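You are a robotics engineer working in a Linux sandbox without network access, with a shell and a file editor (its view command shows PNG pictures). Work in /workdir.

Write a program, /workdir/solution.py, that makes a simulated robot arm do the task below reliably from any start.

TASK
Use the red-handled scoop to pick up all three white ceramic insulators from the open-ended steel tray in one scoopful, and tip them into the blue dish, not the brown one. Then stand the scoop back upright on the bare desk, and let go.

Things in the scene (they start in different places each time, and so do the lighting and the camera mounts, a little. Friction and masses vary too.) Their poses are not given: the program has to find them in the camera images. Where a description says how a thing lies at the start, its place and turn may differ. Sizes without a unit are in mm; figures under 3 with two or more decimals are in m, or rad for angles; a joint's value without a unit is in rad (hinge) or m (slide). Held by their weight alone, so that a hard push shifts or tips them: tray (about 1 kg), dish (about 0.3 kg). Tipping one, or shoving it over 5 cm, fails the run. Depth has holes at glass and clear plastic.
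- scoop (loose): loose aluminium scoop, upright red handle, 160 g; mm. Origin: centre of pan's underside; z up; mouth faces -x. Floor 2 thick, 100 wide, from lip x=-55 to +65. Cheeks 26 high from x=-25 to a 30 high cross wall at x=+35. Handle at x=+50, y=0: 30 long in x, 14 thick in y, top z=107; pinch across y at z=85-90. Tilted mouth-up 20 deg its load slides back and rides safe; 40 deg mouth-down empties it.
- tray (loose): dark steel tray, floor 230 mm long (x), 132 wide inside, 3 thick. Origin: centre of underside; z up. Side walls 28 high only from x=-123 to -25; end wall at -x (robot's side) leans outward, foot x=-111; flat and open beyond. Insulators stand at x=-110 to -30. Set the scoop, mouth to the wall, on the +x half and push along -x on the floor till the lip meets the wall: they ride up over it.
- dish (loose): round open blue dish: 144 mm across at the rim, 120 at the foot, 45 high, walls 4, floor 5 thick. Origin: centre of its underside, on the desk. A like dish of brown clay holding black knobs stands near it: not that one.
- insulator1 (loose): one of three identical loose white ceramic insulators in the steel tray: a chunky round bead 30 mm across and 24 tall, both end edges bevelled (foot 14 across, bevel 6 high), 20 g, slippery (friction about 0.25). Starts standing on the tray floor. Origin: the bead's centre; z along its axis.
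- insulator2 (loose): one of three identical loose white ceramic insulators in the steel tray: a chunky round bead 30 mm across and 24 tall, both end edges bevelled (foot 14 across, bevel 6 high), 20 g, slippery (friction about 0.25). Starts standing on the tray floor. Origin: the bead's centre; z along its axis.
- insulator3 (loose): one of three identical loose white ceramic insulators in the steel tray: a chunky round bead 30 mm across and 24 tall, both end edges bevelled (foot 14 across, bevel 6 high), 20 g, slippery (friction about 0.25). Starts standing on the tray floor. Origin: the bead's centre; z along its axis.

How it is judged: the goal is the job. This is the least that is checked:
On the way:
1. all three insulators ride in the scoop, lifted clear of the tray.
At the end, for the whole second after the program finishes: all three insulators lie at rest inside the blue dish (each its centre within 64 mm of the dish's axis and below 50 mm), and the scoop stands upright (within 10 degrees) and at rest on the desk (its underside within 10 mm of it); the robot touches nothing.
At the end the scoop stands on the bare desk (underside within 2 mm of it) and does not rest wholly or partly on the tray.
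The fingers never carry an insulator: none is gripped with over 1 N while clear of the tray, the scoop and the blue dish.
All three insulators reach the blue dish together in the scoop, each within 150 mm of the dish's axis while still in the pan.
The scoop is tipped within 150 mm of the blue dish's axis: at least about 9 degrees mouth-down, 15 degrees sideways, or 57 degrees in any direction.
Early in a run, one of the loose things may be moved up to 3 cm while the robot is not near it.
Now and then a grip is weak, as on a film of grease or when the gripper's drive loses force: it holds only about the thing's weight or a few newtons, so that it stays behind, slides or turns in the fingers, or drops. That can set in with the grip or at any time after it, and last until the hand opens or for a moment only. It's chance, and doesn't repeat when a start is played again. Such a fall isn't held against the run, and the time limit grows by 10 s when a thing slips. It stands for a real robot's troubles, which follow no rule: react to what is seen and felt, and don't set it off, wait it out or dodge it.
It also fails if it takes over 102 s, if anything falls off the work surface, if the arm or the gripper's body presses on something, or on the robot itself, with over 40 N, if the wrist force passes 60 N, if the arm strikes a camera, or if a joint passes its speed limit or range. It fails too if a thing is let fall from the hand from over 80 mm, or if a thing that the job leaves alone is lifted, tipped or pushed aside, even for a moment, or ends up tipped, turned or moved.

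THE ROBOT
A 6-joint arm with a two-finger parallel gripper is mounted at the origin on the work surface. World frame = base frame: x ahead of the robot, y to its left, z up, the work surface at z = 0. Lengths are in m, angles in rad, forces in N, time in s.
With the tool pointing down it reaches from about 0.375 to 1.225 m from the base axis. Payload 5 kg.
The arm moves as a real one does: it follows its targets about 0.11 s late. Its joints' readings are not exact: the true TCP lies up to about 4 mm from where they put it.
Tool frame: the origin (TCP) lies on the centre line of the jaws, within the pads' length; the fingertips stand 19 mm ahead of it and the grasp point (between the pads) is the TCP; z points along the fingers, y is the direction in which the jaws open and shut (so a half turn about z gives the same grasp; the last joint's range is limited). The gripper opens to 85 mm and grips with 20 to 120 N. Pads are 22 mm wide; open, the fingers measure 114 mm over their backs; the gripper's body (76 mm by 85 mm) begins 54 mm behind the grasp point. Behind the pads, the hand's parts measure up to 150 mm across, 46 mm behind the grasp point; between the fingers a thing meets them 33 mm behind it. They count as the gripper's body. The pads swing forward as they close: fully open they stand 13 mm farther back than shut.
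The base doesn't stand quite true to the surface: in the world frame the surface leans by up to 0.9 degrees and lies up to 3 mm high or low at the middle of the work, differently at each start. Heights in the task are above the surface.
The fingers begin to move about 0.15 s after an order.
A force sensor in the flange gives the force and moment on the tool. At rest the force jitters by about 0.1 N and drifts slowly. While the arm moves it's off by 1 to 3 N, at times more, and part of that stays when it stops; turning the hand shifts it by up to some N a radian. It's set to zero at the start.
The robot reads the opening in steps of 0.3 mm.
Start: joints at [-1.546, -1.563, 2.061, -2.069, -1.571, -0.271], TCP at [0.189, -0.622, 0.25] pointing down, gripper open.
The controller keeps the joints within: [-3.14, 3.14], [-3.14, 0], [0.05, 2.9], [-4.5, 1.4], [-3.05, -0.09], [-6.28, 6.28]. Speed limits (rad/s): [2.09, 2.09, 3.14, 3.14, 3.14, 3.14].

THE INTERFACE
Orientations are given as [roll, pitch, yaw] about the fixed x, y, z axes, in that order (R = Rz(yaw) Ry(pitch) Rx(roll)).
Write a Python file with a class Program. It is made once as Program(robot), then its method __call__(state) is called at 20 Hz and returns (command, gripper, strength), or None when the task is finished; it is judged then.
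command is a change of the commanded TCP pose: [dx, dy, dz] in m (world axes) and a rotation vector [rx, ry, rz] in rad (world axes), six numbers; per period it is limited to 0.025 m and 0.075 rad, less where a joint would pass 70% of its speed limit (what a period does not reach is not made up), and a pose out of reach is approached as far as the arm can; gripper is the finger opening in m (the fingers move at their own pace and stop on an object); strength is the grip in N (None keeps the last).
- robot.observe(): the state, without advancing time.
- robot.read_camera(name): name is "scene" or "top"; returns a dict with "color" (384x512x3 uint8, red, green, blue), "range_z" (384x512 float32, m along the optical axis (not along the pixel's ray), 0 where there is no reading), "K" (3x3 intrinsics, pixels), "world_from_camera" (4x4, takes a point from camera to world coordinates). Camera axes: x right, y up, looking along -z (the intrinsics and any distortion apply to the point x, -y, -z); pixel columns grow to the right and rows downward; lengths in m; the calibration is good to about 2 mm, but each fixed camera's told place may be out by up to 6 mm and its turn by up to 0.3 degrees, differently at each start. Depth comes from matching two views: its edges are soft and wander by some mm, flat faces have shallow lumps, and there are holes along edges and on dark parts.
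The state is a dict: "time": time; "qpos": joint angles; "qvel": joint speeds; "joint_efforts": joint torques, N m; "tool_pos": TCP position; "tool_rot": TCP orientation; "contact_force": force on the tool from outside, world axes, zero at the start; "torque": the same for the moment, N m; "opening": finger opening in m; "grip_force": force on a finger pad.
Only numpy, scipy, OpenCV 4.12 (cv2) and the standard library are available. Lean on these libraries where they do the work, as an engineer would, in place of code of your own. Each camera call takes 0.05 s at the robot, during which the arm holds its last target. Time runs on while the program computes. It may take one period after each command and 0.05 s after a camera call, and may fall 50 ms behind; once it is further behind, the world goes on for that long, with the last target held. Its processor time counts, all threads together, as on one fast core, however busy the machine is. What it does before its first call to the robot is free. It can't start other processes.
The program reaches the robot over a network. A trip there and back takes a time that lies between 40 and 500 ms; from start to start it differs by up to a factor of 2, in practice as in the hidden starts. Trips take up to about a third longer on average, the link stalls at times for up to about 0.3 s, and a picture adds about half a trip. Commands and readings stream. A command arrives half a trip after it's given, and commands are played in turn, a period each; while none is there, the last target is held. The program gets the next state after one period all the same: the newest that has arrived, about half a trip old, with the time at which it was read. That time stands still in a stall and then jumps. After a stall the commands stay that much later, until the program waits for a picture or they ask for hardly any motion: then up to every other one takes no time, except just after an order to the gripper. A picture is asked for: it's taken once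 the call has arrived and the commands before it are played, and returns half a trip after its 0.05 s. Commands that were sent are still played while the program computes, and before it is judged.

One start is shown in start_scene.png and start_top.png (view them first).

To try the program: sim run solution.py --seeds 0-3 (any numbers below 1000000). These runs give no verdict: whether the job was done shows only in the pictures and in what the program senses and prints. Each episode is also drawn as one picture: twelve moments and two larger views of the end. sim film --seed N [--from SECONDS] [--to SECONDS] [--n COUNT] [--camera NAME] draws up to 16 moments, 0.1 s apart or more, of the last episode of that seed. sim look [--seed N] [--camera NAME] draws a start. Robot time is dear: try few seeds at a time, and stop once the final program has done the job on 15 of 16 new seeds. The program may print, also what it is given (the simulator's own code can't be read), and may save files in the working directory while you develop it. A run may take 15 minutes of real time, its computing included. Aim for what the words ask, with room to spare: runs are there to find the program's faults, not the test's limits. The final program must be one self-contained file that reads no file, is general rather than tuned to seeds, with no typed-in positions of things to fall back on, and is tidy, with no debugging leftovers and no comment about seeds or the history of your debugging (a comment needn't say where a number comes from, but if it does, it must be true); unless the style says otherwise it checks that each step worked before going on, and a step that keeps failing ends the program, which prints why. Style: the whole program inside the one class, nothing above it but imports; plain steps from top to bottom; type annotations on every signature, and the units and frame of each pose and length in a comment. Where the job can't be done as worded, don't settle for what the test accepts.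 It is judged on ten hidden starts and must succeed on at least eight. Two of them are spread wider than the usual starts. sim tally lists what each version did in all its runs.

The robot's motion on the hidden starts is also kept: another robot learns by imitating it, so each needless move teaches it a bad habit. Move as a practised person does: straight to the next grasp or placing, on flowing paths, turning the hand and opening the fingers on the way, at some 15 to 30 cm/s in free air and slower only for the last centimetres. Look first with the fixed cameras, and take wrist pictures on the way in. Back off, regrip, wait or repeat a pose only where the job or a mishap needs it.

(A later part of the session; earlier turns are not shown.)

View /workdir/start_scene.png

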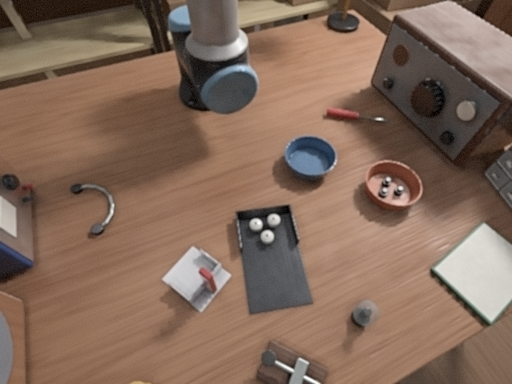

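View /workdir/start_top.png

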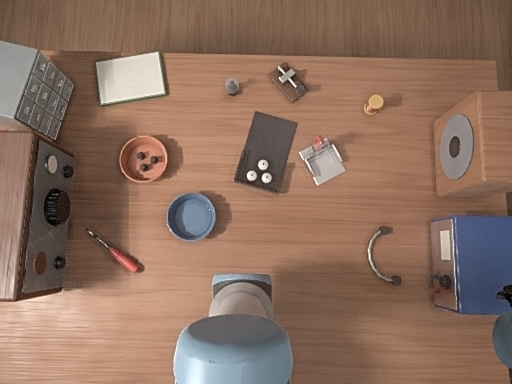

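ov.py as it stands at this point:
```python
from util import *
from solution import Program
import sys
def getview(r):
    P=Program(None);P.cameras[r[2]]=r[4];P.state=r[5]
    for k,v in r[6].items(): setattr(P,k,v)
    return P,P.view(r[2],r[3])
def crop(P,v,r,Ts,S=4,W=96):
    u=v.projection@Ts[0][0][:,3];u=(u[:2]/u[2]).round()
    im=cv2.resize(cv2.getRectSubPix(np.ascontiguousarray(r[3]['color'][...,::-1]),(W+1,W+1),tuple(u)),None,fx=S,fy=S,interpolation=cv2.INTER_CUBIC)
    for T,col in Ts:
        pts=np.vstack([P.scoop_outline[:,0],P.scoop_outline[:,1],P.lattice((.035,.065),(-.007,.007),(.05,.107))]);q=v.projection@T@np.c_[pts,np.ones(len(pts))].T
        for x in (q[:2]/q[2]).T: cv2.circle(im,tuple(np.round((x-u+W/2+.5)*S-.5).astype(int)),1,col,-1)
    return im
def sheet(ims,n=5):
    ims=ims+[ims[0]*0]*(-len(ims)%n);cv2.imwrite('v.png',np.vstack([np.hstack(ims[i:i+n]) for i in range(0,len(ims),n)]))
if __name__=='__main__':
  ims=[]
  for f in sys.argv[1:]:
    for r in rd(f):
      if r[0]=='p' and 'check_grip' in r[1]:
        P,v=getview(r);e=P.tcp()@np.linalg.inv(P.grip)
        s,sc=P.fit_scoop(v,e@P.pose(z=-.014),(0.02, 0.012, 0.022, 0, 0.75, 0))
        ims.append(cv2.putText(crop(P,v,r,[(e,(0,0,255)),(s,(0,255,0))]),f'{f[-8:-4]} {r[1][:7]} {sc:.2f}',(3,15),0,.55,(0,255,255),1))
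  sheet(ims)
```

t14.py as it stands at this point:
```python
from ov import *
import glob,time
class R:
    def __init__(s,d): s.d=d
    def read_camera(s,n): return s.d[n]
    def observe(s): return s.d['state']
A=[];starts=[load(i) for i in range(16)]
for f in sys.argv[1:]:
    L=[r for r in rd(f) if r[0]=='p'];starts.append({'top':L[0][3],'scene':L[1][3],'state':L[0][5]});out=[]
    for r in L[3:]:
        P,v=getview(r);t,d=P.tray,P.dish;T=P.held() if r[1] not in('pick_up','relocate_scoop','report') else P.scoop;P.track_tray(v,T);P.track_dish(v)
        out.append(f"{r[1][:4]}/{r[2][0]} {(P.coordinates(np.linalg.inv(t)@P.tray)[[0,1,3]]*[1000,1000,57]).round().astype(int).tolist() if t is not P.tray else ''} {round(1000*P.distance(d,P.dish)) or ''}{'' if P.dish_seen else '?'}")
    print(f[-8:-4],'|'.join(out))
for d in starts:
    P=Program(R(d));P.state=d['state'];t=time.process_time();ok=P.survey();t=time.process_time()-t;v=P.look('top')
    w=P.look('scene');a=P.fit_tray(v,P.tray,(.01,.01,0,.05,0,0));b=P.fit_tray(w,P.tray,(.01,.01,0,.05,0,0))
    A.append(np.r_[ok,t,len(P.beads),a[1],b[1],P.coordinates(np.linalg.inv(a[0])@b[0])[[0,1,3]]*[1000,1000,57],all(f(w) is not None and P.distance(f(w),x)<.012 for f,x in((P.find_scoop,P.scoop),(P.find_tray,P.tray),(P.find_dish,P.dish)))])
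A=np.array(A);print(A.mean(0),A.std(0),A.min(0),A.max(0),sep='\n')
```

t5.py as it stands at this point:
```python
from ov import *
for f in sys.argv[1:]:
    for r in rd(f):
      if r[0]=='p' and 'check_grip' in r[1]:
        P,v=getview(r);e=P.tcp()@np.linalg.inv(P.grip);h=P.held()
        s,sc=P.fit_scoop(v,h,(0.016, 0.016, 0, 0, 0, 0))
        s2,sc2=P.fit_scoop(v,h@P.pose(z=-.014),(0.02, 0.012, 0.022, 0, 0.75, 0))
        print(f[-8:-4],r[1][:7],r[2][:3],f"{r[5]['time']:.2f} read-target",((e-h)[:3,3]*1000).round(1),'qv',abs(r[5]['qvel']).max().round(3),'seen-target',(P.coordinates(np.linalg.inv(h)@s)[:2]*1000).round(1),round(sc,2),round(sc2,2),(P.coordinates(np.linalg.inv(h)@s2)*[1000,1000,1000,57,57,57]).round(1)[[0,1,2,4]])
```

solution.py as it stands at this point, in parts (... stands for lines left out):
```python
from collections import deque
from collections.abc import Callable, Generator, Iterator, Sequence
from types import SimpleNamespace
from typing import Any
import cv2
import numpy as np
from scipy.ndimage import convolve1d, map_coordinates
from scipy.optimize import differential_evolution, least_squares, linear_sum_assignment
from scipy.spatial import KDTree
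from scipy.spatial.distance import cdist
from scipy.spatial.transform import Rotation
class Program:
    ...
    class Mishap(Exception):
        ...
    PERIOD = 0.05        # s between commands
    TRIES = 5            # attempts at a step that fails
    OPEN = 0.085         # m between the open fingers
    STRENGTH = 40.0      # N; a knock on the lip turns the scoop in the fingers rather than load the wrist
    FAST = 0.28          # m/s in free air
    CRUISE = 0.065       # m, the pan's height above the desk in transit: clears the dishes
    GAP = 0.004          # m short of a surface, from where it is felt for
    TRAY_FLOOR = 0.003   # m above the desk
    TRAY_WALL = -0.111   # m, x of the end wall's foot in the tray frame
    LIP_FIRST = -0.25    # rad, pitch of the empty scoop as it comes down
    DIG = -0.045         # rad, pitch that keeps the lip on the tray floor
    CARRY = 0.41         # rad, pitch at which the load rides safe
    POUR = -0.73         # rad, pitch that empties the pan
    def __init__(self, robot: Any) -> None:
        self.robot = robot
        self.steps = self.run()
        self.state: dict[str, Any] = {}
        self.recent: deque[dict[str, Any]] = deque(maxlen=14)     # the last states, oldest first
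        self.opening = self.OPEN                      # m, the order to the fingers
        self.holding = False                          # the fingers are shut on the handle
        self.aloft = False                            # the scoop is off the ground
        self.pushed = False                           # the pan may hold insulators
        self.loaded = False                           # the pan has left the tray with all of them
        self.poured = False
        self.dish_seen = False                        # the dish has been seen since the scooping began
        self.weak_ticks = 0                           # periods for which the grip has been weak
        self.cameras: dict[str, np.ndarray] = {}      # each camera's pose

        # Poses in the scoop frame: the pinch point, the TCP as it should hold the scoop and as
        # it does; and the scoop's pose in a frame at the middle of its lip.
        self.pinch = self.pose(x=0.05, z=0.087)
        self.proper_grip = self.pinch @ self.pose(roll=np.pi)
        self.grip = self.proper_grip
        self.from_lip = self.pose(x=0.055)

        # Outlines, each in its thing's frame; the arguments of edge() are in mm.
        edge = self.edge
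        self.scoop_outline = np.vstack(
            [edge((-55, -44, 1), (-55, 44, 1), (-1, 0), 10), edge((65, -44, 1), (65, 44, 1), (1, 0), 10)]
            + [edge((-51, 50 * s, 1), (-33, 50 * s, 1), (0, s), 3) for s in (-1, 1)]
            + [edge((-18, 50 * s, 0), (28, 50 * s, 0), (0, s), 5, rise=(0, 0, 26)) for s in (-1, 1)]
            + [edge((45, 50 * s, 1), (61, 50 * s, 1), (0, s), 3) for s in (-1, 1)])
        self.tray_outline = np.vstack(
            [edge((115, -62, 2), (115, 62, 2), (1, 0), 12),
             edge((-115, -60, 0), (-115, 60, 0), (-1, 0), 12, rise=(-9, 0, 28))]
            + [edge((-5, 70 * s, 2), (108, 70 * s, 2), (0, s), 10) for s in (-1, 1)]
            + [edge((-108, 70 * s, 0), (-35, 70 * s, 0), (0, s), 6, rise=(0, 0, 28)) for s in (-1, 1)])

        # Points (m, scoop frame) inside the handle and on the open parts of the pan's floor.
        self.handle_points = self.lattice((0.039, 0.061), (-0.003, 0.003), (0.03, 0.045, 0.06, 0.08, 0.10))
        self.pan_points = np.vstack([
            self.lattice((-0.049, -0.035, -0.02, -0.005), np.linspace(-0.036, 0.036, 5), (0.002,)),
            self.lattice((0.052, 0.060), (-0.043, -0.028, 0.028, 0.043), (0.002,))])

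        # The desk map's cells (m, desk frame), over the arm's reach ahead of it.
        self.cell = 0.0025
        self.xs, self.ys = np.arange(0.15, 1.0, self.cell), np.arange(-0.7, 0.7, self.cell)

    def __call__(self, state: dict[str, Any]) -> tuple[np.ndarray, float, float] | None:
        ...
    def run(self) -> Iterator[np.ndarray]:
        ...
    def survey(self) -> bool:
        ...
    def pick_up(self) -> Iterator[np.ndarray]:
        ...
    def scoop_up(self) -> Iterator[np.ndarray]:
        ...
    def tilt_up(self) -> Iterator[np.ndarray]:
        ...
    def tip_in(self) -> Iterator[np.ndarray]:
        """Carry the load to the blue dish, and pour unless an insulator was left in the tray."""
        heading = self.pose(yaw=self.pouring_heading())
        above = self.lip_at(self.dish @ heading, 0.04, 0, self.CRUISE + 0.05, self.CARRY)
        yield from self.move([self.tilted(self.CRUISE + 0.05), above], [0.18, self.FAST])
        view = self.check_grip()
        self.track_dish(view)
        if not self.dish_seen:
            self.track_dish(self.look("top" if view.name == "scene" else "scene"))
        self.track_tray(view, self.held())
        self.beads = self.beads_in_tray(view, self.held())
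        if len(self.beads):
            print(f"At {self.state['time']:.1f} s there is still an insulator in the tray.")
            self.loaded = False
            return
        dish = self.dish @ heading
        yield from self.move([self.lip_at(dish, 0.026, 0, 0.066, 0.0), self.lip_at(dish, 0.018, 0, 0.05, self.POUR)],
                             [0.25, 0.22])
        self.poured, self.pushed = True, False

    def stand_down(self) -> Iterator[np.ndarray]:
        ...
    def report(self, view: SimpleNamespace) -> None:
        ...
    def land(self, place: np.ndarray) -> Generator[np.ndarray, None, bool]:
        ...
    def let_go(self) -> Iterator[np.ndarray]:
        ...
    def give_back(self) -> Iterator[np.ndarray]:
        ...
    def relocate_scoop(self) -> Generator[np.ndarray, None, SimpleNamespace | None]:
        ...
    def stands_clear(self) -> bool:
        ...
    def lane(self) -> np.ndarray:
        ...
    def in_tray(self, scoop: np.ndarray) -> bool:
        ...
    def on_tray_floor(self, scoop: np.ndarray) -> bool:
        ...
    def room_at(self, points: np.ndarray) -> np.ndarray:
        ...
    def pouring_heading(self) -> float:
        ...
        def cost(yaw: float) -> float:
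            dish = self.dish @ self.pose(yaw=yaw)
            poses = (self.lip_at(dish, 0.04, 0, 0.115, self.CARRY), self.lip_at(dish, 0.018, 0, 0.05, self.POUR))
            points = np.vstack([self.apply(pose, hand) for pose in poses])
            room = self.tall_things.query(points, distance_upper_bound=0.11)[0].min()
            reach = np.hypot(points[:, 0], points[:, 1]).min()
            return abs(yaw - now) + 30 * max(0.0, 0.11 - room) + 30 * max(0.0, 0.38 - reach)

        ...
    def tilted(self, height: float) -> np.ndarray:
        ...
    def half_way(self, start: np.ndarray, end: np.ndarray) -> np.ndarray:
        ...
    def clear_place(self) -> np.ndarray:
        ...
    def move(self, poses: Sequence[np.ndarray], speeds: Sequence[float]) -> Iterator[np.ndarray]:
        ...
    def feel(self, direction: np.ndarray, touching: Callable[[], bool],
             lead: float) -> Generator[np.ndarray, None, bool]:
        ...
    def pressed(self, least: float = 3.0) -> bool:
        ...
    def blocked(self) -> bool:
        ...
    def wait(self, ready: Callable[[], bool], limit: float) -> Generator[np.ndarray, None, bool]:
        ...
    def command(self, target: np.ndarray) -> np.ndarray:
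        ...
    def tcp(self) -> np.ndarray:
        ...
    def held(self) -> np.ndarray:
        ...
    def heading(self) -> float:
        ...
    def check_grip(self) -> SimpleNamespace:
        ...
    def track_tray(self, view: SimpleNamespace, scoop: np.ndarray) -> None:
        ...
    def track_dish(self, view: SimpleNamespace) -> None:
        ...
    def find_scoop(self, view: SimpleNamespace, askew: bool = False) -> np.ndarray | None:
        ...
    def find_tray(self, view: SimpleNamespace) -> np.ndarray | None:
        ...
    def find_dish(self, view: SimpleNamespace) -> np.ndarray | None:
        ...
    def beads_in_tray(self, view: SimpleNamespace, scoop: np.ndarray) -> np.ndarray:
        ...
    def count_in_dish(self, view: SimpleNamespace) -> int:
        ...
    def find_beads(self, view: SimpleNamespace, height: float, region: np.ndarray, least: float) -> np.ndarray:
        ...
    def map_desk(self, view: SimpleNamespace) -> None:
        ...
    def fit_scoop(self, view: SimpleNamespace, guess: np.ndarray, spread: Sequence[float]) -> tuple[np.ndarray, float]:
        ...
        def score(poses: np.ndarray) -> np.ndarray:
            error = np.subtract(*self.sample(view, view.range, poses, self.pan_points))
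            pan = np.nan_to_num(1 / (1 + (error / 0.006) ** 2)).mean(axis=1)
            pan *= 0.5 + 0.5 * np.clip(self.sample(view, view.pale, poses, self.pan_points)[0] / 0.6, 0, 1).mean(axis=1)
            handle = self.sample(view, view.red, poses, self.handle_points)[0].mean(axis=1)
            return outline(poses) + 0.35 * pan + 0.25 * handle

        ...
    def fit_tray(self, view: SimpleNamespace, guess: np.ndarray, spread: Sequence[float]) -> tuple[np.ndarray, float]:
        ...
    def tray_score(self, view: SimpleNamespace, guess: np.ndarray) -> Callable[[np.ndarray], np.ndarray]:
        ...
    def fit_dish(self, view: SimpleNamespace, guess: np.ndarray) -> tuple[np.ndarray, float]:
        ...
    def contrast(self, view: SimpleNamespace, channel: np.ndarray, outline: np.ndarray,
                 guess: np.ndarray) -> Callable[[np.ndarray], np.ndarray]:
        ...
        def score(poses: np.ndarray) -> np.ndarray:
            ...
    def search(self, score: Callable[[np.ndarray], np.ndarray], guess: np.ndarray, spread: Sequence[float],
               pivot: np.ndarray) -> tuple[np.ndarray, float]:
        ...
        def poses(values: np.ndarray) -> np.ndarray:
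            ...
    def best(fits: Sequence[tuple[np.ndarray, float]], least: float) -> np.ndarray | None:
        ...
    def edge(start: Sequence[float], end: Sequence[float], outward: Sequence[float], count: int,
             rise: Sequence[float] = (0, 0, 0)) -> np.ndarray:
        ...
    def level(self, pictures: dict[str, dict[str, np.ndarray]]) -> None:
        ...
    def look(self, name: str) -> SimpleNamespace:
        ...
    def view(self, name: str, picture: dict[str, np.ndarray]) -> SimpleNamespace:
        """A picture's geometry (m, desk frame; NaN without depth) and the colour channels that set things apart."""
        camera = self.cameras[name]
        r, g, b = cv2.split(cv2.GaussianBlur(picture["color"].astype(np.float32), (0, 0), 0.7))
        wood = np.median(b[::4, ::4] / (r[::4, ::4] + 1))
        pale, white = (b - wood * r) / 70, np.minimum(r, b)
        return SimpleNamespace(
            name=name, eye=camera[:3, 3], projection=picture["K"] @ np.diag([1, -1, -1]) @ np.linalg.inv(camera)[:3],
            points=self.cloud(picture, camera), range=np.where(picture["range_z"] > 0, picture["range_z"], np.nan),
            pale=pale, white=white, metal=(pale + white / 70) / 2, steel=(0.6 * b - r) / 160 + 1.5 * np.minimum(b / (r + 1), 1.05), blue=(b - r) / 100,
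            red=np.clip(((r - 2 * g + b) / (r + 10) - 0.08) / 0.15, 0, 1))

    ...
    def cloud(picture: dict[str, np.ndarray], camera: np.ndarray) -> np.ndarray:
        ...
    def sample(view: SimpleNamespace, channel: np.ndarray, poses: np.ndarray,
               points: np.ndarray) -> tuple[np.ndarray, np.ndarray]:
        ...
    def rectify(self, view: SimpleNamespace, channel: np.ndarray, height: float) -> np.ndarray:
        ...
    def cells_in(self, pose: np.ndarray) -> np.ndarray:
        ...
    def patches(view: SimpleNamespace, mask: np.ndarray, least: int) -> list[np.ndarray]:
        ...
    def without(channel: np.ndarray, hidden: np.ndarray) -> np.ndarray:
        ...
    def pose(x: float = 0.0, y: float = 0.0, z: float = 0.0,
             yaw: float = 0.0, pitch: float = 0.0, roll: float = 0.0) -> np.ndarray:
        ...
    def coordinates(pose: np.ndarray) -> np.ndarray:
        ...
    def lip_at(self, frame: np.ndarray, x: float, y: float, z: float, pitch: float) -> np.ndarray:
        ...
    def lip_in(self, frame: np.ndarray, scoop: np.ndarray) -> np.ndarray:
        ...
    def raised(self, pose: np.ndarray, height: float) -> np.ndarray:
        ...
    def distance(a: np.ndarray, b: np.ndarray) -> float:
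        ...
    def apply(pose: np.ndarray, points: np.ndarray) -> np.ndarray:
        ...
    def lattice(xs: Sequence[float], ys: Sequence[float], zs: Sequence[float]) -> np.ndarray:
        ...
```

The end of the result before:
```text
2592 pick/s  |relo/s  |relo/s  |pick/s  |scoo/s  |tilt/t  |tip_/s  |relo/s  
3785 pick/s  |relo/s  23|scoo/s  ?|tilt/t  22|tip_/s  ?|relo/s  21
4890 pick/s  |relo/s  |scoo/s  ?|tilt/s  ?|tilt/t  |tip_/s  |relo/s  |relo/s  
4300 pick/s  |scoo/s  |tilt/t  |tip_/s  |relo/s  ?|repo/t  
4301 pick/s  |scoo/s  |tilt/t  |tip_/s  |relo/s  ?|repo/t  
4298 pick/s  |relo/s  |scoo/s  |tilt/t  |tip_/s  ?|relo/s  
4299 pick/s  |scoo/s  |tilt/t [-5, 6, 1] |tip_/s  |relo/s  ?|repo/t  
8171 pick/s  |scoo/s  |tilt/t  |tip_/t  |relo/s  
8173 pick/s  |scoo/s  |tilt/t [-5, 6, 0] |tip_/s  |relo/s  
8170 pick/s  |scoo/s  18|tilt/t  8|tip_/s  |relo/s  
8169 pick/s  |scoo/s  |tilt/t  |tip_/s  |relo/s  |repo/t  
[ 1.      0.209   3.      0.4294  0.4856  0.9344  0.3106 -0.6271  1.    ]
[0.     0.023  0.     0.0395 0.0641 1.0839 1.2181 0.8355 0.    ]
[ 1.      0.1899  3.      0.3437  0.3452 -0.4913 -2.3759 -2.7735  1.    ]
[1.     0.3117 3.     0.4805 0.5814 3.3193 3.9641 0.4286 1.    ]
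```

```bash
cd /workdir; cat > t15.py <<'E'
from ov import *
class R:
    def __init__(s,d): s.d=d
    def read_camera(s,n): return s.d[n]
    def observe(s): return s.d['state']
A=[]
for i in range(16):
    d=load(i);P=Program(R(d));P.state=d['state'];P.survey();row=[]
    for n in('top','scene'):
        v=P.look(n);r,g,b=cv2.split(cv2.GaussianBlur(d[n]['color'].astype('f4'),(0,0),.7));st=v.steel
        for ch in(st,(.6*b-r)/70,(0.6*b-r)/110+.9*np.minimum(b/(r+1),1.05)):
            v.steel=ch;row.append(P.coordinates(P.fit_tray(v,P.tray,(.01,.01,0,.07,0,0))[0])[3]*57.3)
    A.append(np.array(row)-np.mean(row))
print(np.round(A,1));print(np.mean(A,0),np.std(A,0))
rng=np.random.default_rng(0);E=[];S=[]
for f in sys.argv[1:]:
    for r in rd(f):
        if r[0]=='p' and r[1]=='scoop_up':
            P,v=getview(r);t=P.tray;e=[]
            for a in np.arange(0,6.28,1.05):
                P.tray=t@P.pose(.025*np.cos(a),.025*np.sin(a));P.track_tray(v,P.held());e.append(P.coordinates(np.linalg.inv(t)@P.tray)[[0,1,3]]*[1000,1000,57])
            print('nudge err',f[-8:-4],np.abs(e).max(0).round(1))
        if r[0]=='p' and 'check_grip' in r[1] and '3785' not in f:
            P,v=getview(r);P.look=lambda n:v;g=P.grip;true=P.held();e=[]
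            for dz,dp in((0,0),(-.012,-.1),(-.005,-.3),(-.025,-.4),(-.01,-.75)):
                slip=P.pinch@P.pose(z=dz,pitch=dp)@np.linalg.inv(P.pinch);P.grip=slip@g;P.check_grip()
                e.append(f"{np.linalg.norm(P.lip_in(np.eye(4),P.held())-P.lip_in(np.eye(4),true))*1000:3.0f}mm {(P.coordinates(P.held())-P.coordinates(true))[4]*57:4.0f}d")
            print('   slip err',r[1][:6],r[2][0],' | '.join(e))
E
OMP_NUM_THREADS=1 python3 t15.py logs/r* old/r219*
```

```text
[[ 0.4  0.   0.4 -1.3  0.2  0.3]
 [-0.3  0.3 -0.  -0.8  0.6  0.1]
 [ 0.2  0.1  0.3 -0.2 -0.2 -0.2]
 [ 0.2 -0.2  0.1 -0.3  0.2  0.1]
 [-0.1  0.3  0.2 -1.   0.6  0. ]
 [-0.2  0.2 -0.   0.  -0.1  0.1]
 [ 0.1 -0.2 -0.8  0.2  0.3  0.3]
 [ 0.9  0.8  0.7 -2.1 -0.4  0.1]
 [ 0.3 -0.  -0.1 -0.2  0.   0. ]
 [ 0.3  0.1  0.2 -0.8  0.4 -0.2]
 [ 0.1  0.2  0.2 -0.2 -0.2 -0.2]
 [-0.4 -0.1 -0.3  0.3  0.2  0.3]
 [ 0.1 -0.1 -0.   0.1 -0.1  0. ]
 [ 0.7  0.3  0.6 -2.1  0.2  0.2]
 [ 0.4  0.3  0.1 -1.1  0.3 -0.1]
 [-0.4  0.8  0.5 -1.1  0.6 -0.4]]
[ 0.151   0.1858  0.1306 -0.6577  0.1625  0.0279] [0.3591 0.2997 0.3438 0.734  0.2981 0.1941]
nudge err 2592 [1.5 2.9 1.4]
Traceback (most recent call last):
  File "/workdir/t15.py", line 26, in <module>
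    slip=P.pinch@P.pose(z=dz,pitch=dp)@np.linalg.inv(P.pinch);P.grip=slip@g;P.check_grip()
                                                                            ~~~~~~~~~~~~^^
  File "/workdir/solution.py", line 461, in check_grip
    sight = self.cameras["scene"][:3, 3] - expected[:3, 3]
            ~~~~~~~~~~~~^^^^^^^^^
KeyError: 'scene'
```

```bash
cd /workdir; sed -i 's|steel=(0.6 \* b - r) / 160 + 1.5 \* np.minimum|steel=(0.6 * b - r) / 110 + 0.9 * np.minimum|' solution.py; sed -i 's/P.look=lambda n:v;/P.look=lambda n:v;P.cameras["scene"]=r[4];/; s/for i in range(16)/for i in range(1)/' t15.py; OMP_NUM_THREADS=1 python3 t15.py logs/r* old/r219*; OMP_NUM_THREADS=1 python3 t14.py logs/r* old/r219*
```

```text
[[ 0.1 -0.1  0.1 -0.  -0.1 -0. ]]
[ 0.0931 -0.0689  0.0931 -0.022  -0.0732 -0.022 ] [0. 0. 0. 0. 0. 0.]
nudge err 2592 [1.8 2.1 0.8]
   slip err tilt_u t   7mm    0d |  29mm    6d |  10mm    4d |   6mm    3d |   9mm    4d
   slip err tip_in s   6mm    0d |   6mm    1d |   7mm    0d |   7mm    0d |   6mm    0d
nudge err 3785 [1.3 2.8 1.5]
nudge err 4890 [3.  0.3 1.4]
   slip err tilt_u s   3mm    0d |  24mm    6d |  44mm   17d |  73mm   23d | 105mm   43d
   slip err tilt_u t   0mm    0d |  24mm    6d |  44mm   17d |  73mm   23d | 105mm   43d
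   slip err tip_in s   9mm    0d |   8mm    6d |   9mm    8d |   8mm    6d |   9mm    8d
nudge err 4300 [2.2 2.2 1.3]
   slip err tilt_u t   2mm   -0d |  28mm    6d |  23mm    3d |  21mm    2d |  22mm    2d
   slip err tip_in s   6mm    0d |   5mm    1d |   6mm    1d |   5mm    0d |   5mm    1d
nudge err 4301 [1.1 1.4 0.6]
   slip err tilt_u t   4mm    0d |  19mm    3d |   3mm   -1d |   4mm   -1d |   4mm   -1d
   slip err tip_in s   7mm    0d |   7mm   -0d |   8mm    5d |   7mm    1d |   8mm   -0d
nudge err 4298 [1.3 0.3 0.1]
   slip err tilt_u t   3mm    0d |  16mm    4d |  16mm    3d |  18mm    3d |  19mm    4d
   slip err tip_in s   2mm    0d |   1mm    2d |   1mm    2d |   2mm    2d |   1mm    2d
nudge err 4299 [1.7 1.7 1.1]
   slip err tilt_u t   6mm    0d |  28mm    6d |  15mm   11d |  15mm   11d |  14mm   11d
   slip err tip_in s   5mm    0d |   6mm   -1d |   6mm   -1d |   6mm   -1d |   6mm   -1d
nudge err 8171 [2.2 2.5 1.4]
   slip err tilt_u t   1mm    0d |  27mm    6d |  20mm    3d |  20mm    3d |  23mm    4d
   slip err tip_in t   5mm    0d |   5mm    3d |   5mm    3d |   5mm    3d |   5mm    3d
nudge err 8173 [1.6 4.5 1.9]
   slip err tilt_u t   3mm   -0d |  28mm    6d |  28mm    4d |  19mm    1d |  27mm    4d
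   slip err tip_in s   7mm    0d |   7mm    0d |   8mm   -1d |   7mm    0d |   7mm   -0d
nudge err 8170 [1.3 0.9 1.4]
   slip err tilt_u t   2mm    0d |  27mm    6d |  24mm    4d |  23mm    4d |  24mm    4d
   slip err tip_in s   7mm    0d |  10mm   10d |   5mm   -1d |   9mm    9d |   8mm    1d
nudge err 8169 [2.2 3.7 0.6]
   slip err tilt_u t   4mm    0d |  28mm    6d |   4mm   -2d |   3mm   -2d |   3mm   -1d
   slip err tip_in s   2mm    0d |   3mm    0d |   3mm    0d |   4mm    1d |   3mm    0d
2592 pick/s  |relo/s  |relo/s  |pick/s  |scoo/s  |tilt/t  |tip_/s  |relo/s  
3785 pick/s  |relo/s  23|scoo/s  ?|tilt/t  22|tip_/s  ?|relo/s  21
4890 pick/s  |relo/s  |scoo/s  ?|tilt/s  ?|tilt/t  |tip_/s  |relo/s  |relo/s  
4300 pick/s  |scoo/s  |tilt/t  |tip_/s  |relo/s  ?|repo/t  
4301 pick/s  |scoo/s  |tilt/t  |tip_/s  |relo/s  ?|repo/t  
4298 pick/s  |relo/s  |scoo/s  |tilt/t  |tip_/s  ?|relo/s  
4299 pick/s  |scoo/s  |tilt/t [-4, 5, 1] |tip_/s  |relo/s  ?|repo/t  
8171 pick/s  |scoo/s  |tilt/t  |tip_/t  |relo/s  
8173 pick/s  |scoo/s  |tilt/t [-5, 4, -1] |tip_/s  |relo/s  
8170 pick/s  |scoo/s  18|tilt/t  8|tip_/s  |relo/s  
8169 pick/s  |scoo/s  |tilt/t  |tip_/s  |relo/s  |repo/t  
[ 1.      0.2009  3.      0.4591  0.5004  0.2642 -0.0131 -0.1156  1.    ]
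[0.     0.0277 0.     0.0377 0.0632 0.571  0.9714 0.3538 0.    ]
[ 1.      0.1768  3.      0.374   0.348  -0.9882 -1.9787 -0.6813  1.    ]
[1.     0.2807 3.     0.5253 0.5862 1.5925 2.4875 0.8079 1.    ]
```

```bash
cd /workdir; python3 - <<'E'
s=open('solution.py').read()
def rep(a,b):
    global s
    assert a in s,a
    s=s.replace(a,b)
def between(a,b,new):
    global s
    i=s.index(a);j=s.index(b,i);s=s[:i]+new+s[j:]
rep("self.lattice((-0.049, -0.035, -0.02, -0.005), np.linspace(-0.036, 0.036, 5), (0.002,))","self.lattice(np.linspace(-0.049, 0.02, 6), np.linspace(-0.035, 0.035, 4), (0.002,))")
between("            error = np.subtract(","            return outline(poses)",'''            behind = np.subtract(*self.sample(view, view.range, poses, self.pan_points))     # m, seen beyond the pan
            pale = np.clip(self.sample(view, view.pale, poses, self.pan_points)[0] / 0.6, 0, 1)
            on_pan, through_pan = 1 / (1 + (behind / 0.006) ** 2), np.clip(behind / 0.01 - 0.6, 0, 1)
            pan = np.nan_to_num(on_pan * (1 + pale) / 2 - through_pan).mean(axis=1)
            handle = self.sample(view, view.red, poses, self.handle_points)[0].mean(axis=1)
''')
rep("self.CRUISE + 0.05","self.CRUISE + 0.06")
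rep("0.04, 0, 0.115, self.CARRY","0.04, 0, 0.125, self.CARRY")
open('solution.py','w').write(s)
E
OMP_NUM_THREADS=1 python3 t15.py logs/r* old/r219* | grep slip; OMP_NUM_THREADS=1 python3 t14.py logs/r* old/r219* | tail -4;  python3 t5.py old/r218* old/r219* logs/* | cut -c1-18,60-
```

```text
   slip err tilt_u t   9mm    0d |   5mm    2d |   5mm    3d |   5mm    3d |   5mm    3d
   slip err tip_in s   7mm    0d |   8mm   -1d |   8mm   -1d |   8mm   -1d |   8mm   -1d
   slip err tilt_u s   6mm    0d |  24mm    6d |   6mm   -0d |   6mm   -1d |   4mm   -0d
   slip err tilt_u t   0mm    0d |  24mm    6d |  44mm   17d |  73mm   23d | 105mm   43d
   slip err tip_in s  10mm    0d |   7mm    6d |   7mm    8d |   8mm    6d |   9mm    8d
   slip err tilt_u t   1mm   -0d |   6mm   -2d |   6mm   -2d |   6mm   -2d |   3mm   -1d
   slip err tip_in s   7mm    0d |   6mm    1d |   6mm    1d |   5mm    0d |   5mm    1d
   slip err tilt_u t   4mm    0d |   4mm   -2d |   3mm   -1d |   4mm   -1d |   4mm   -2d
   slip err tip_in s   7mm    0d |   7mm    0d |  13mm   12d |   7mm    1d |   6mm    0d
   slip err tilt_u t   2mm    0d |   5mm   -1d |   5mm   -1d |   4mm   -1d |   4mm   -0d
   slip err tip_in s   3mm    0d |   2mm    2d |   1mm    2d |   1mm    2d |   1mm    2d
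   slip err tilt_u t   6mm    0d |  17mm   13d |  16mm   13d |  17mm   13d |  17mm   13d
   slip err tip_in s   5mm    0d |   6mm   -1d |   6mm   -1d |   6mm   -1d |   7mm   -1d
   slip err tilt_u t   1mm    0d |   5mm   -3d |   5mm   -2d |   4mm   -2d |   3mm   -0d
   slip err tip_in t   4mm    0d |   5mm    2d |   5mm    2d |   5mm    2d |   5mm    2d
   slip err tilt_u t   3mm   -0d |   4mm   -1d |   4mm   -2d |   4mm   -2d |   3mm    0d
   slip err tip_in s   7mm    0d |   7mm   -1d |   7mm   -1d |   8mm   -0d |   6mm   -1d
   slip err tilt_u t   2mm    0d |  28mm    6d |   3mm   -1d |   1mm   -0d |   3mm   -1d
   slip err tip_in s   7mm    0d |  10mm   10d |   4mm   -1d |  10mm   10d |   4mm   -1d
   slip err tilt_u t   3mm    0d |  28mm    6d |   5mm   -2d |   4mm   -1d |   4mm   -1d
   slip err tip_in s   3mm    0d |   5mm    0d |   5mm    1d |   5mm    1d |   5mm    0d
[ 1.      0.2014  3.      0.4591  0.5004  0.2395  0.1083 -0.1071  1.    ]
[0.     0.0171 0.     0.0377 0.0632 0.4512 0.9502 0.3643 0.    ]
[ 1.      0.1841  3.      0.374   0.348  -0.4111 -1.5123 -0.6813  1.    ]
[1.     0.2417 3.     0.5253 0.5862 1.2313 2.4875 0.8824 1.    ]
7124 scoop_u sce 8 seen-target [ 6.  -4.6] 0.67 0.68 [ 5.4 -4.7  0.5  2.4]
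7124 scoop_u top 8een-target [ 2.2 -4.3] 0.06 0.07 [ 0.9 -4.3 -9.6  5.4]
7124 tilt_up top 18 seen-target [-3.7  1.1] 0.49 0.5 [-9.1  0.7 -4.6 11.9]
7124 tilt_up sce 12 seen-target [-2.5  0.8] 0.54 0.52 [-2.3 -0.   1.   3.1]
7126 scoop_u sce 8 seen-target [ 2.9 -4.9] 0.6 0.63 [ 1.7 -5.3  2.9  3.7]
7126 scoop_u top 8 seen-target [-3.6 -7. ] 0.1 0.12 [-13.4  -4.2   5.8  26.1]
7126 tilt_up top 1 seen-target [-6.6  2.7] 0.48 0.48 [-6.6  2.7 -0.5  0.4]
7126 tilt_up sce 11 seen-target [-1.4  0.1] 0.47 0.49 [-2.1  0.4 -1.3 -3.3]
7128 scoop_u sce 14 seen-target [10.1 -4.4] 0.63 0.65 [10.1 -4.2 -5.7 -3.7]
7128 scoop_u top 11 seen-target [ -8.3 -12.1] 0.03 0.03 [ -1.9 -11.7 -32.1   2.6]
7127 scoop_u sce 7 seen-target [-13.5  -3.7] 0.56 0.58 [-13.8  -3.2   1.5   1.9]
7127 scoop_u top 8 seen-target [-14.3  -1.2] 0.24 0.26 [-10.6   0.1 -14.7  -1.2]
7127 tilt_up top 14 seen-target [-2.6  0.3] 0.67 0.68 [-0.2 -0.2 -0.6 -3.2]
7127 tilt_up sce 11 seen-target [ 0.8 -1.1] 0.42 0.43 [-0.9 -0.   0.9 -6.6]
7127 tip_in/ sce 13 seen-target [1.3 3.4] 0.68 0.7 [1.2 2.7 0.  2. ]
7127 tip_in/ top 11 seen-target [0.  0.4] 0.6 0.6 [-0.   1.1 -0.3  2.6]
7127 stand_d sce 28 seen-target [-3.5 -1.6] 0.66 0.72 [-3.1 -0.   1.6  4.1]
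7127 stand_d top 2seen-target [-0.5 -5.3] 0.23 0.25 [-2.  -0.5  4.6 -4.2]
4300 tilt_up top 15 seen-target [0.3 0.7] 0.8 0.81 [ 1.2  1.2 -3.2 -2. ]
4300 tip_in/ sce 16 seen-target [ 5.2 -4.5] 0.68 0.7 [ 4.5 -2.4 -1.9  0.6]
4301 tilt_up top 18 seen-target [-3.3  1.1] 0.69 0.68 [-2.3  1.2 -0.8 -1.3]
4301 tip_in/ sce 15 seen-target [ 6.5 -2.7] 0.74 0.73 [ 6.1 -2.3 -0.5 -0.3]
4298 tilt_up top 19 seen-target [-2.  -1.2] 0.89 0.91 [ 0.7 -1.7 -4.1 -1.6]
4298 tip_in/ sce 17 seen-target [ 2.2 -1.9] 0.61 0.63 [ 0.1 -0.5 -1.8  2. ]
4299 tilt_up top 12 seen-target [-6.3 -1.1] 0.53 0.58 [-10.5  -1.4   1.6  12.6]
4299 tip_in/ sce 17 seen-target [ 5.5 -0.2] 0.79 0.79 [ 4.8  1.3 -2.9 -0.8]
8171 tilt_up top 12 seen-target [-0.5 -0.1] 0.71 0.72 [ 0.8 -0.1 -1.9 -1.5]
8171 tip_in/ top 1 seen-target [4.  1.3] 0.48 0.49 [ 4.5  0.8 -0.2  1.9]
8173 tilt_up top 17 seen-target [-1.8  2.6] 0.78 0.77 [-0.4  2.7 -1.7 -1.5]
8173 tip_in/ sce 16 seen-target [ 4.9 -5.3] 0.83 0.81 [ 5.8 -5.6  1.  -0.1]
8170 tilt_up top 11 seen-target [-2.2 -0.5] 0.62 0.62 [ 0.8 -0.8 -2.1 -1.2]
8170 tip_in/ sce 14 seen-target [-0.3  7.4] 0.56 0.59 [-0.3  0.4  0.1  9.8]
8169 tilt_up top 17 seen-target [0.5 3.4] 0.57 0.56 [ 0.5  3.6 -1.  -2.2]
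8169 tip_in/ sce 19 seen-target [-0.6 -3. ] 0.81 0.82 [-0.6 -4.4  1.5  0.3]
2592 tilt_up top 28 seen-target [-6.8  5.7] 0.56 0.54 [ 0.2  4.3 -4.6  2.1]
2592 tip_in/ sce 24 seen-target [ 3.8 -5.4] 0.66 0.68 [ 6.1 -4.6 -1.8 -0.7]
3785 tilt_up top 14 seen-target [-10.   -4.7] 0.32 0.93 [ 15.5  -1.  -26.3 -14.1]
3785 tip_in/ sce 25 seen-target [-0.4  2. ] 0.46 0.51 [-0.4  1.5  3.2 -2.8]
4890 tilt_up sce 17 seen-target [4.2 3.6] 0.42 0.45 [ 3.6  3.9 -2.3 -0.4]
4890 tilt_up top 12 seen-target [10.9  0.7] 0.09 0.15 [ 67.    4.3 -27.9 -32.8]
4890 tip_in/ sce 1 seen-target [-6.6 -7. ] 0.59 0.66 [-7.1 -6.3 -5.4  7.9]
```

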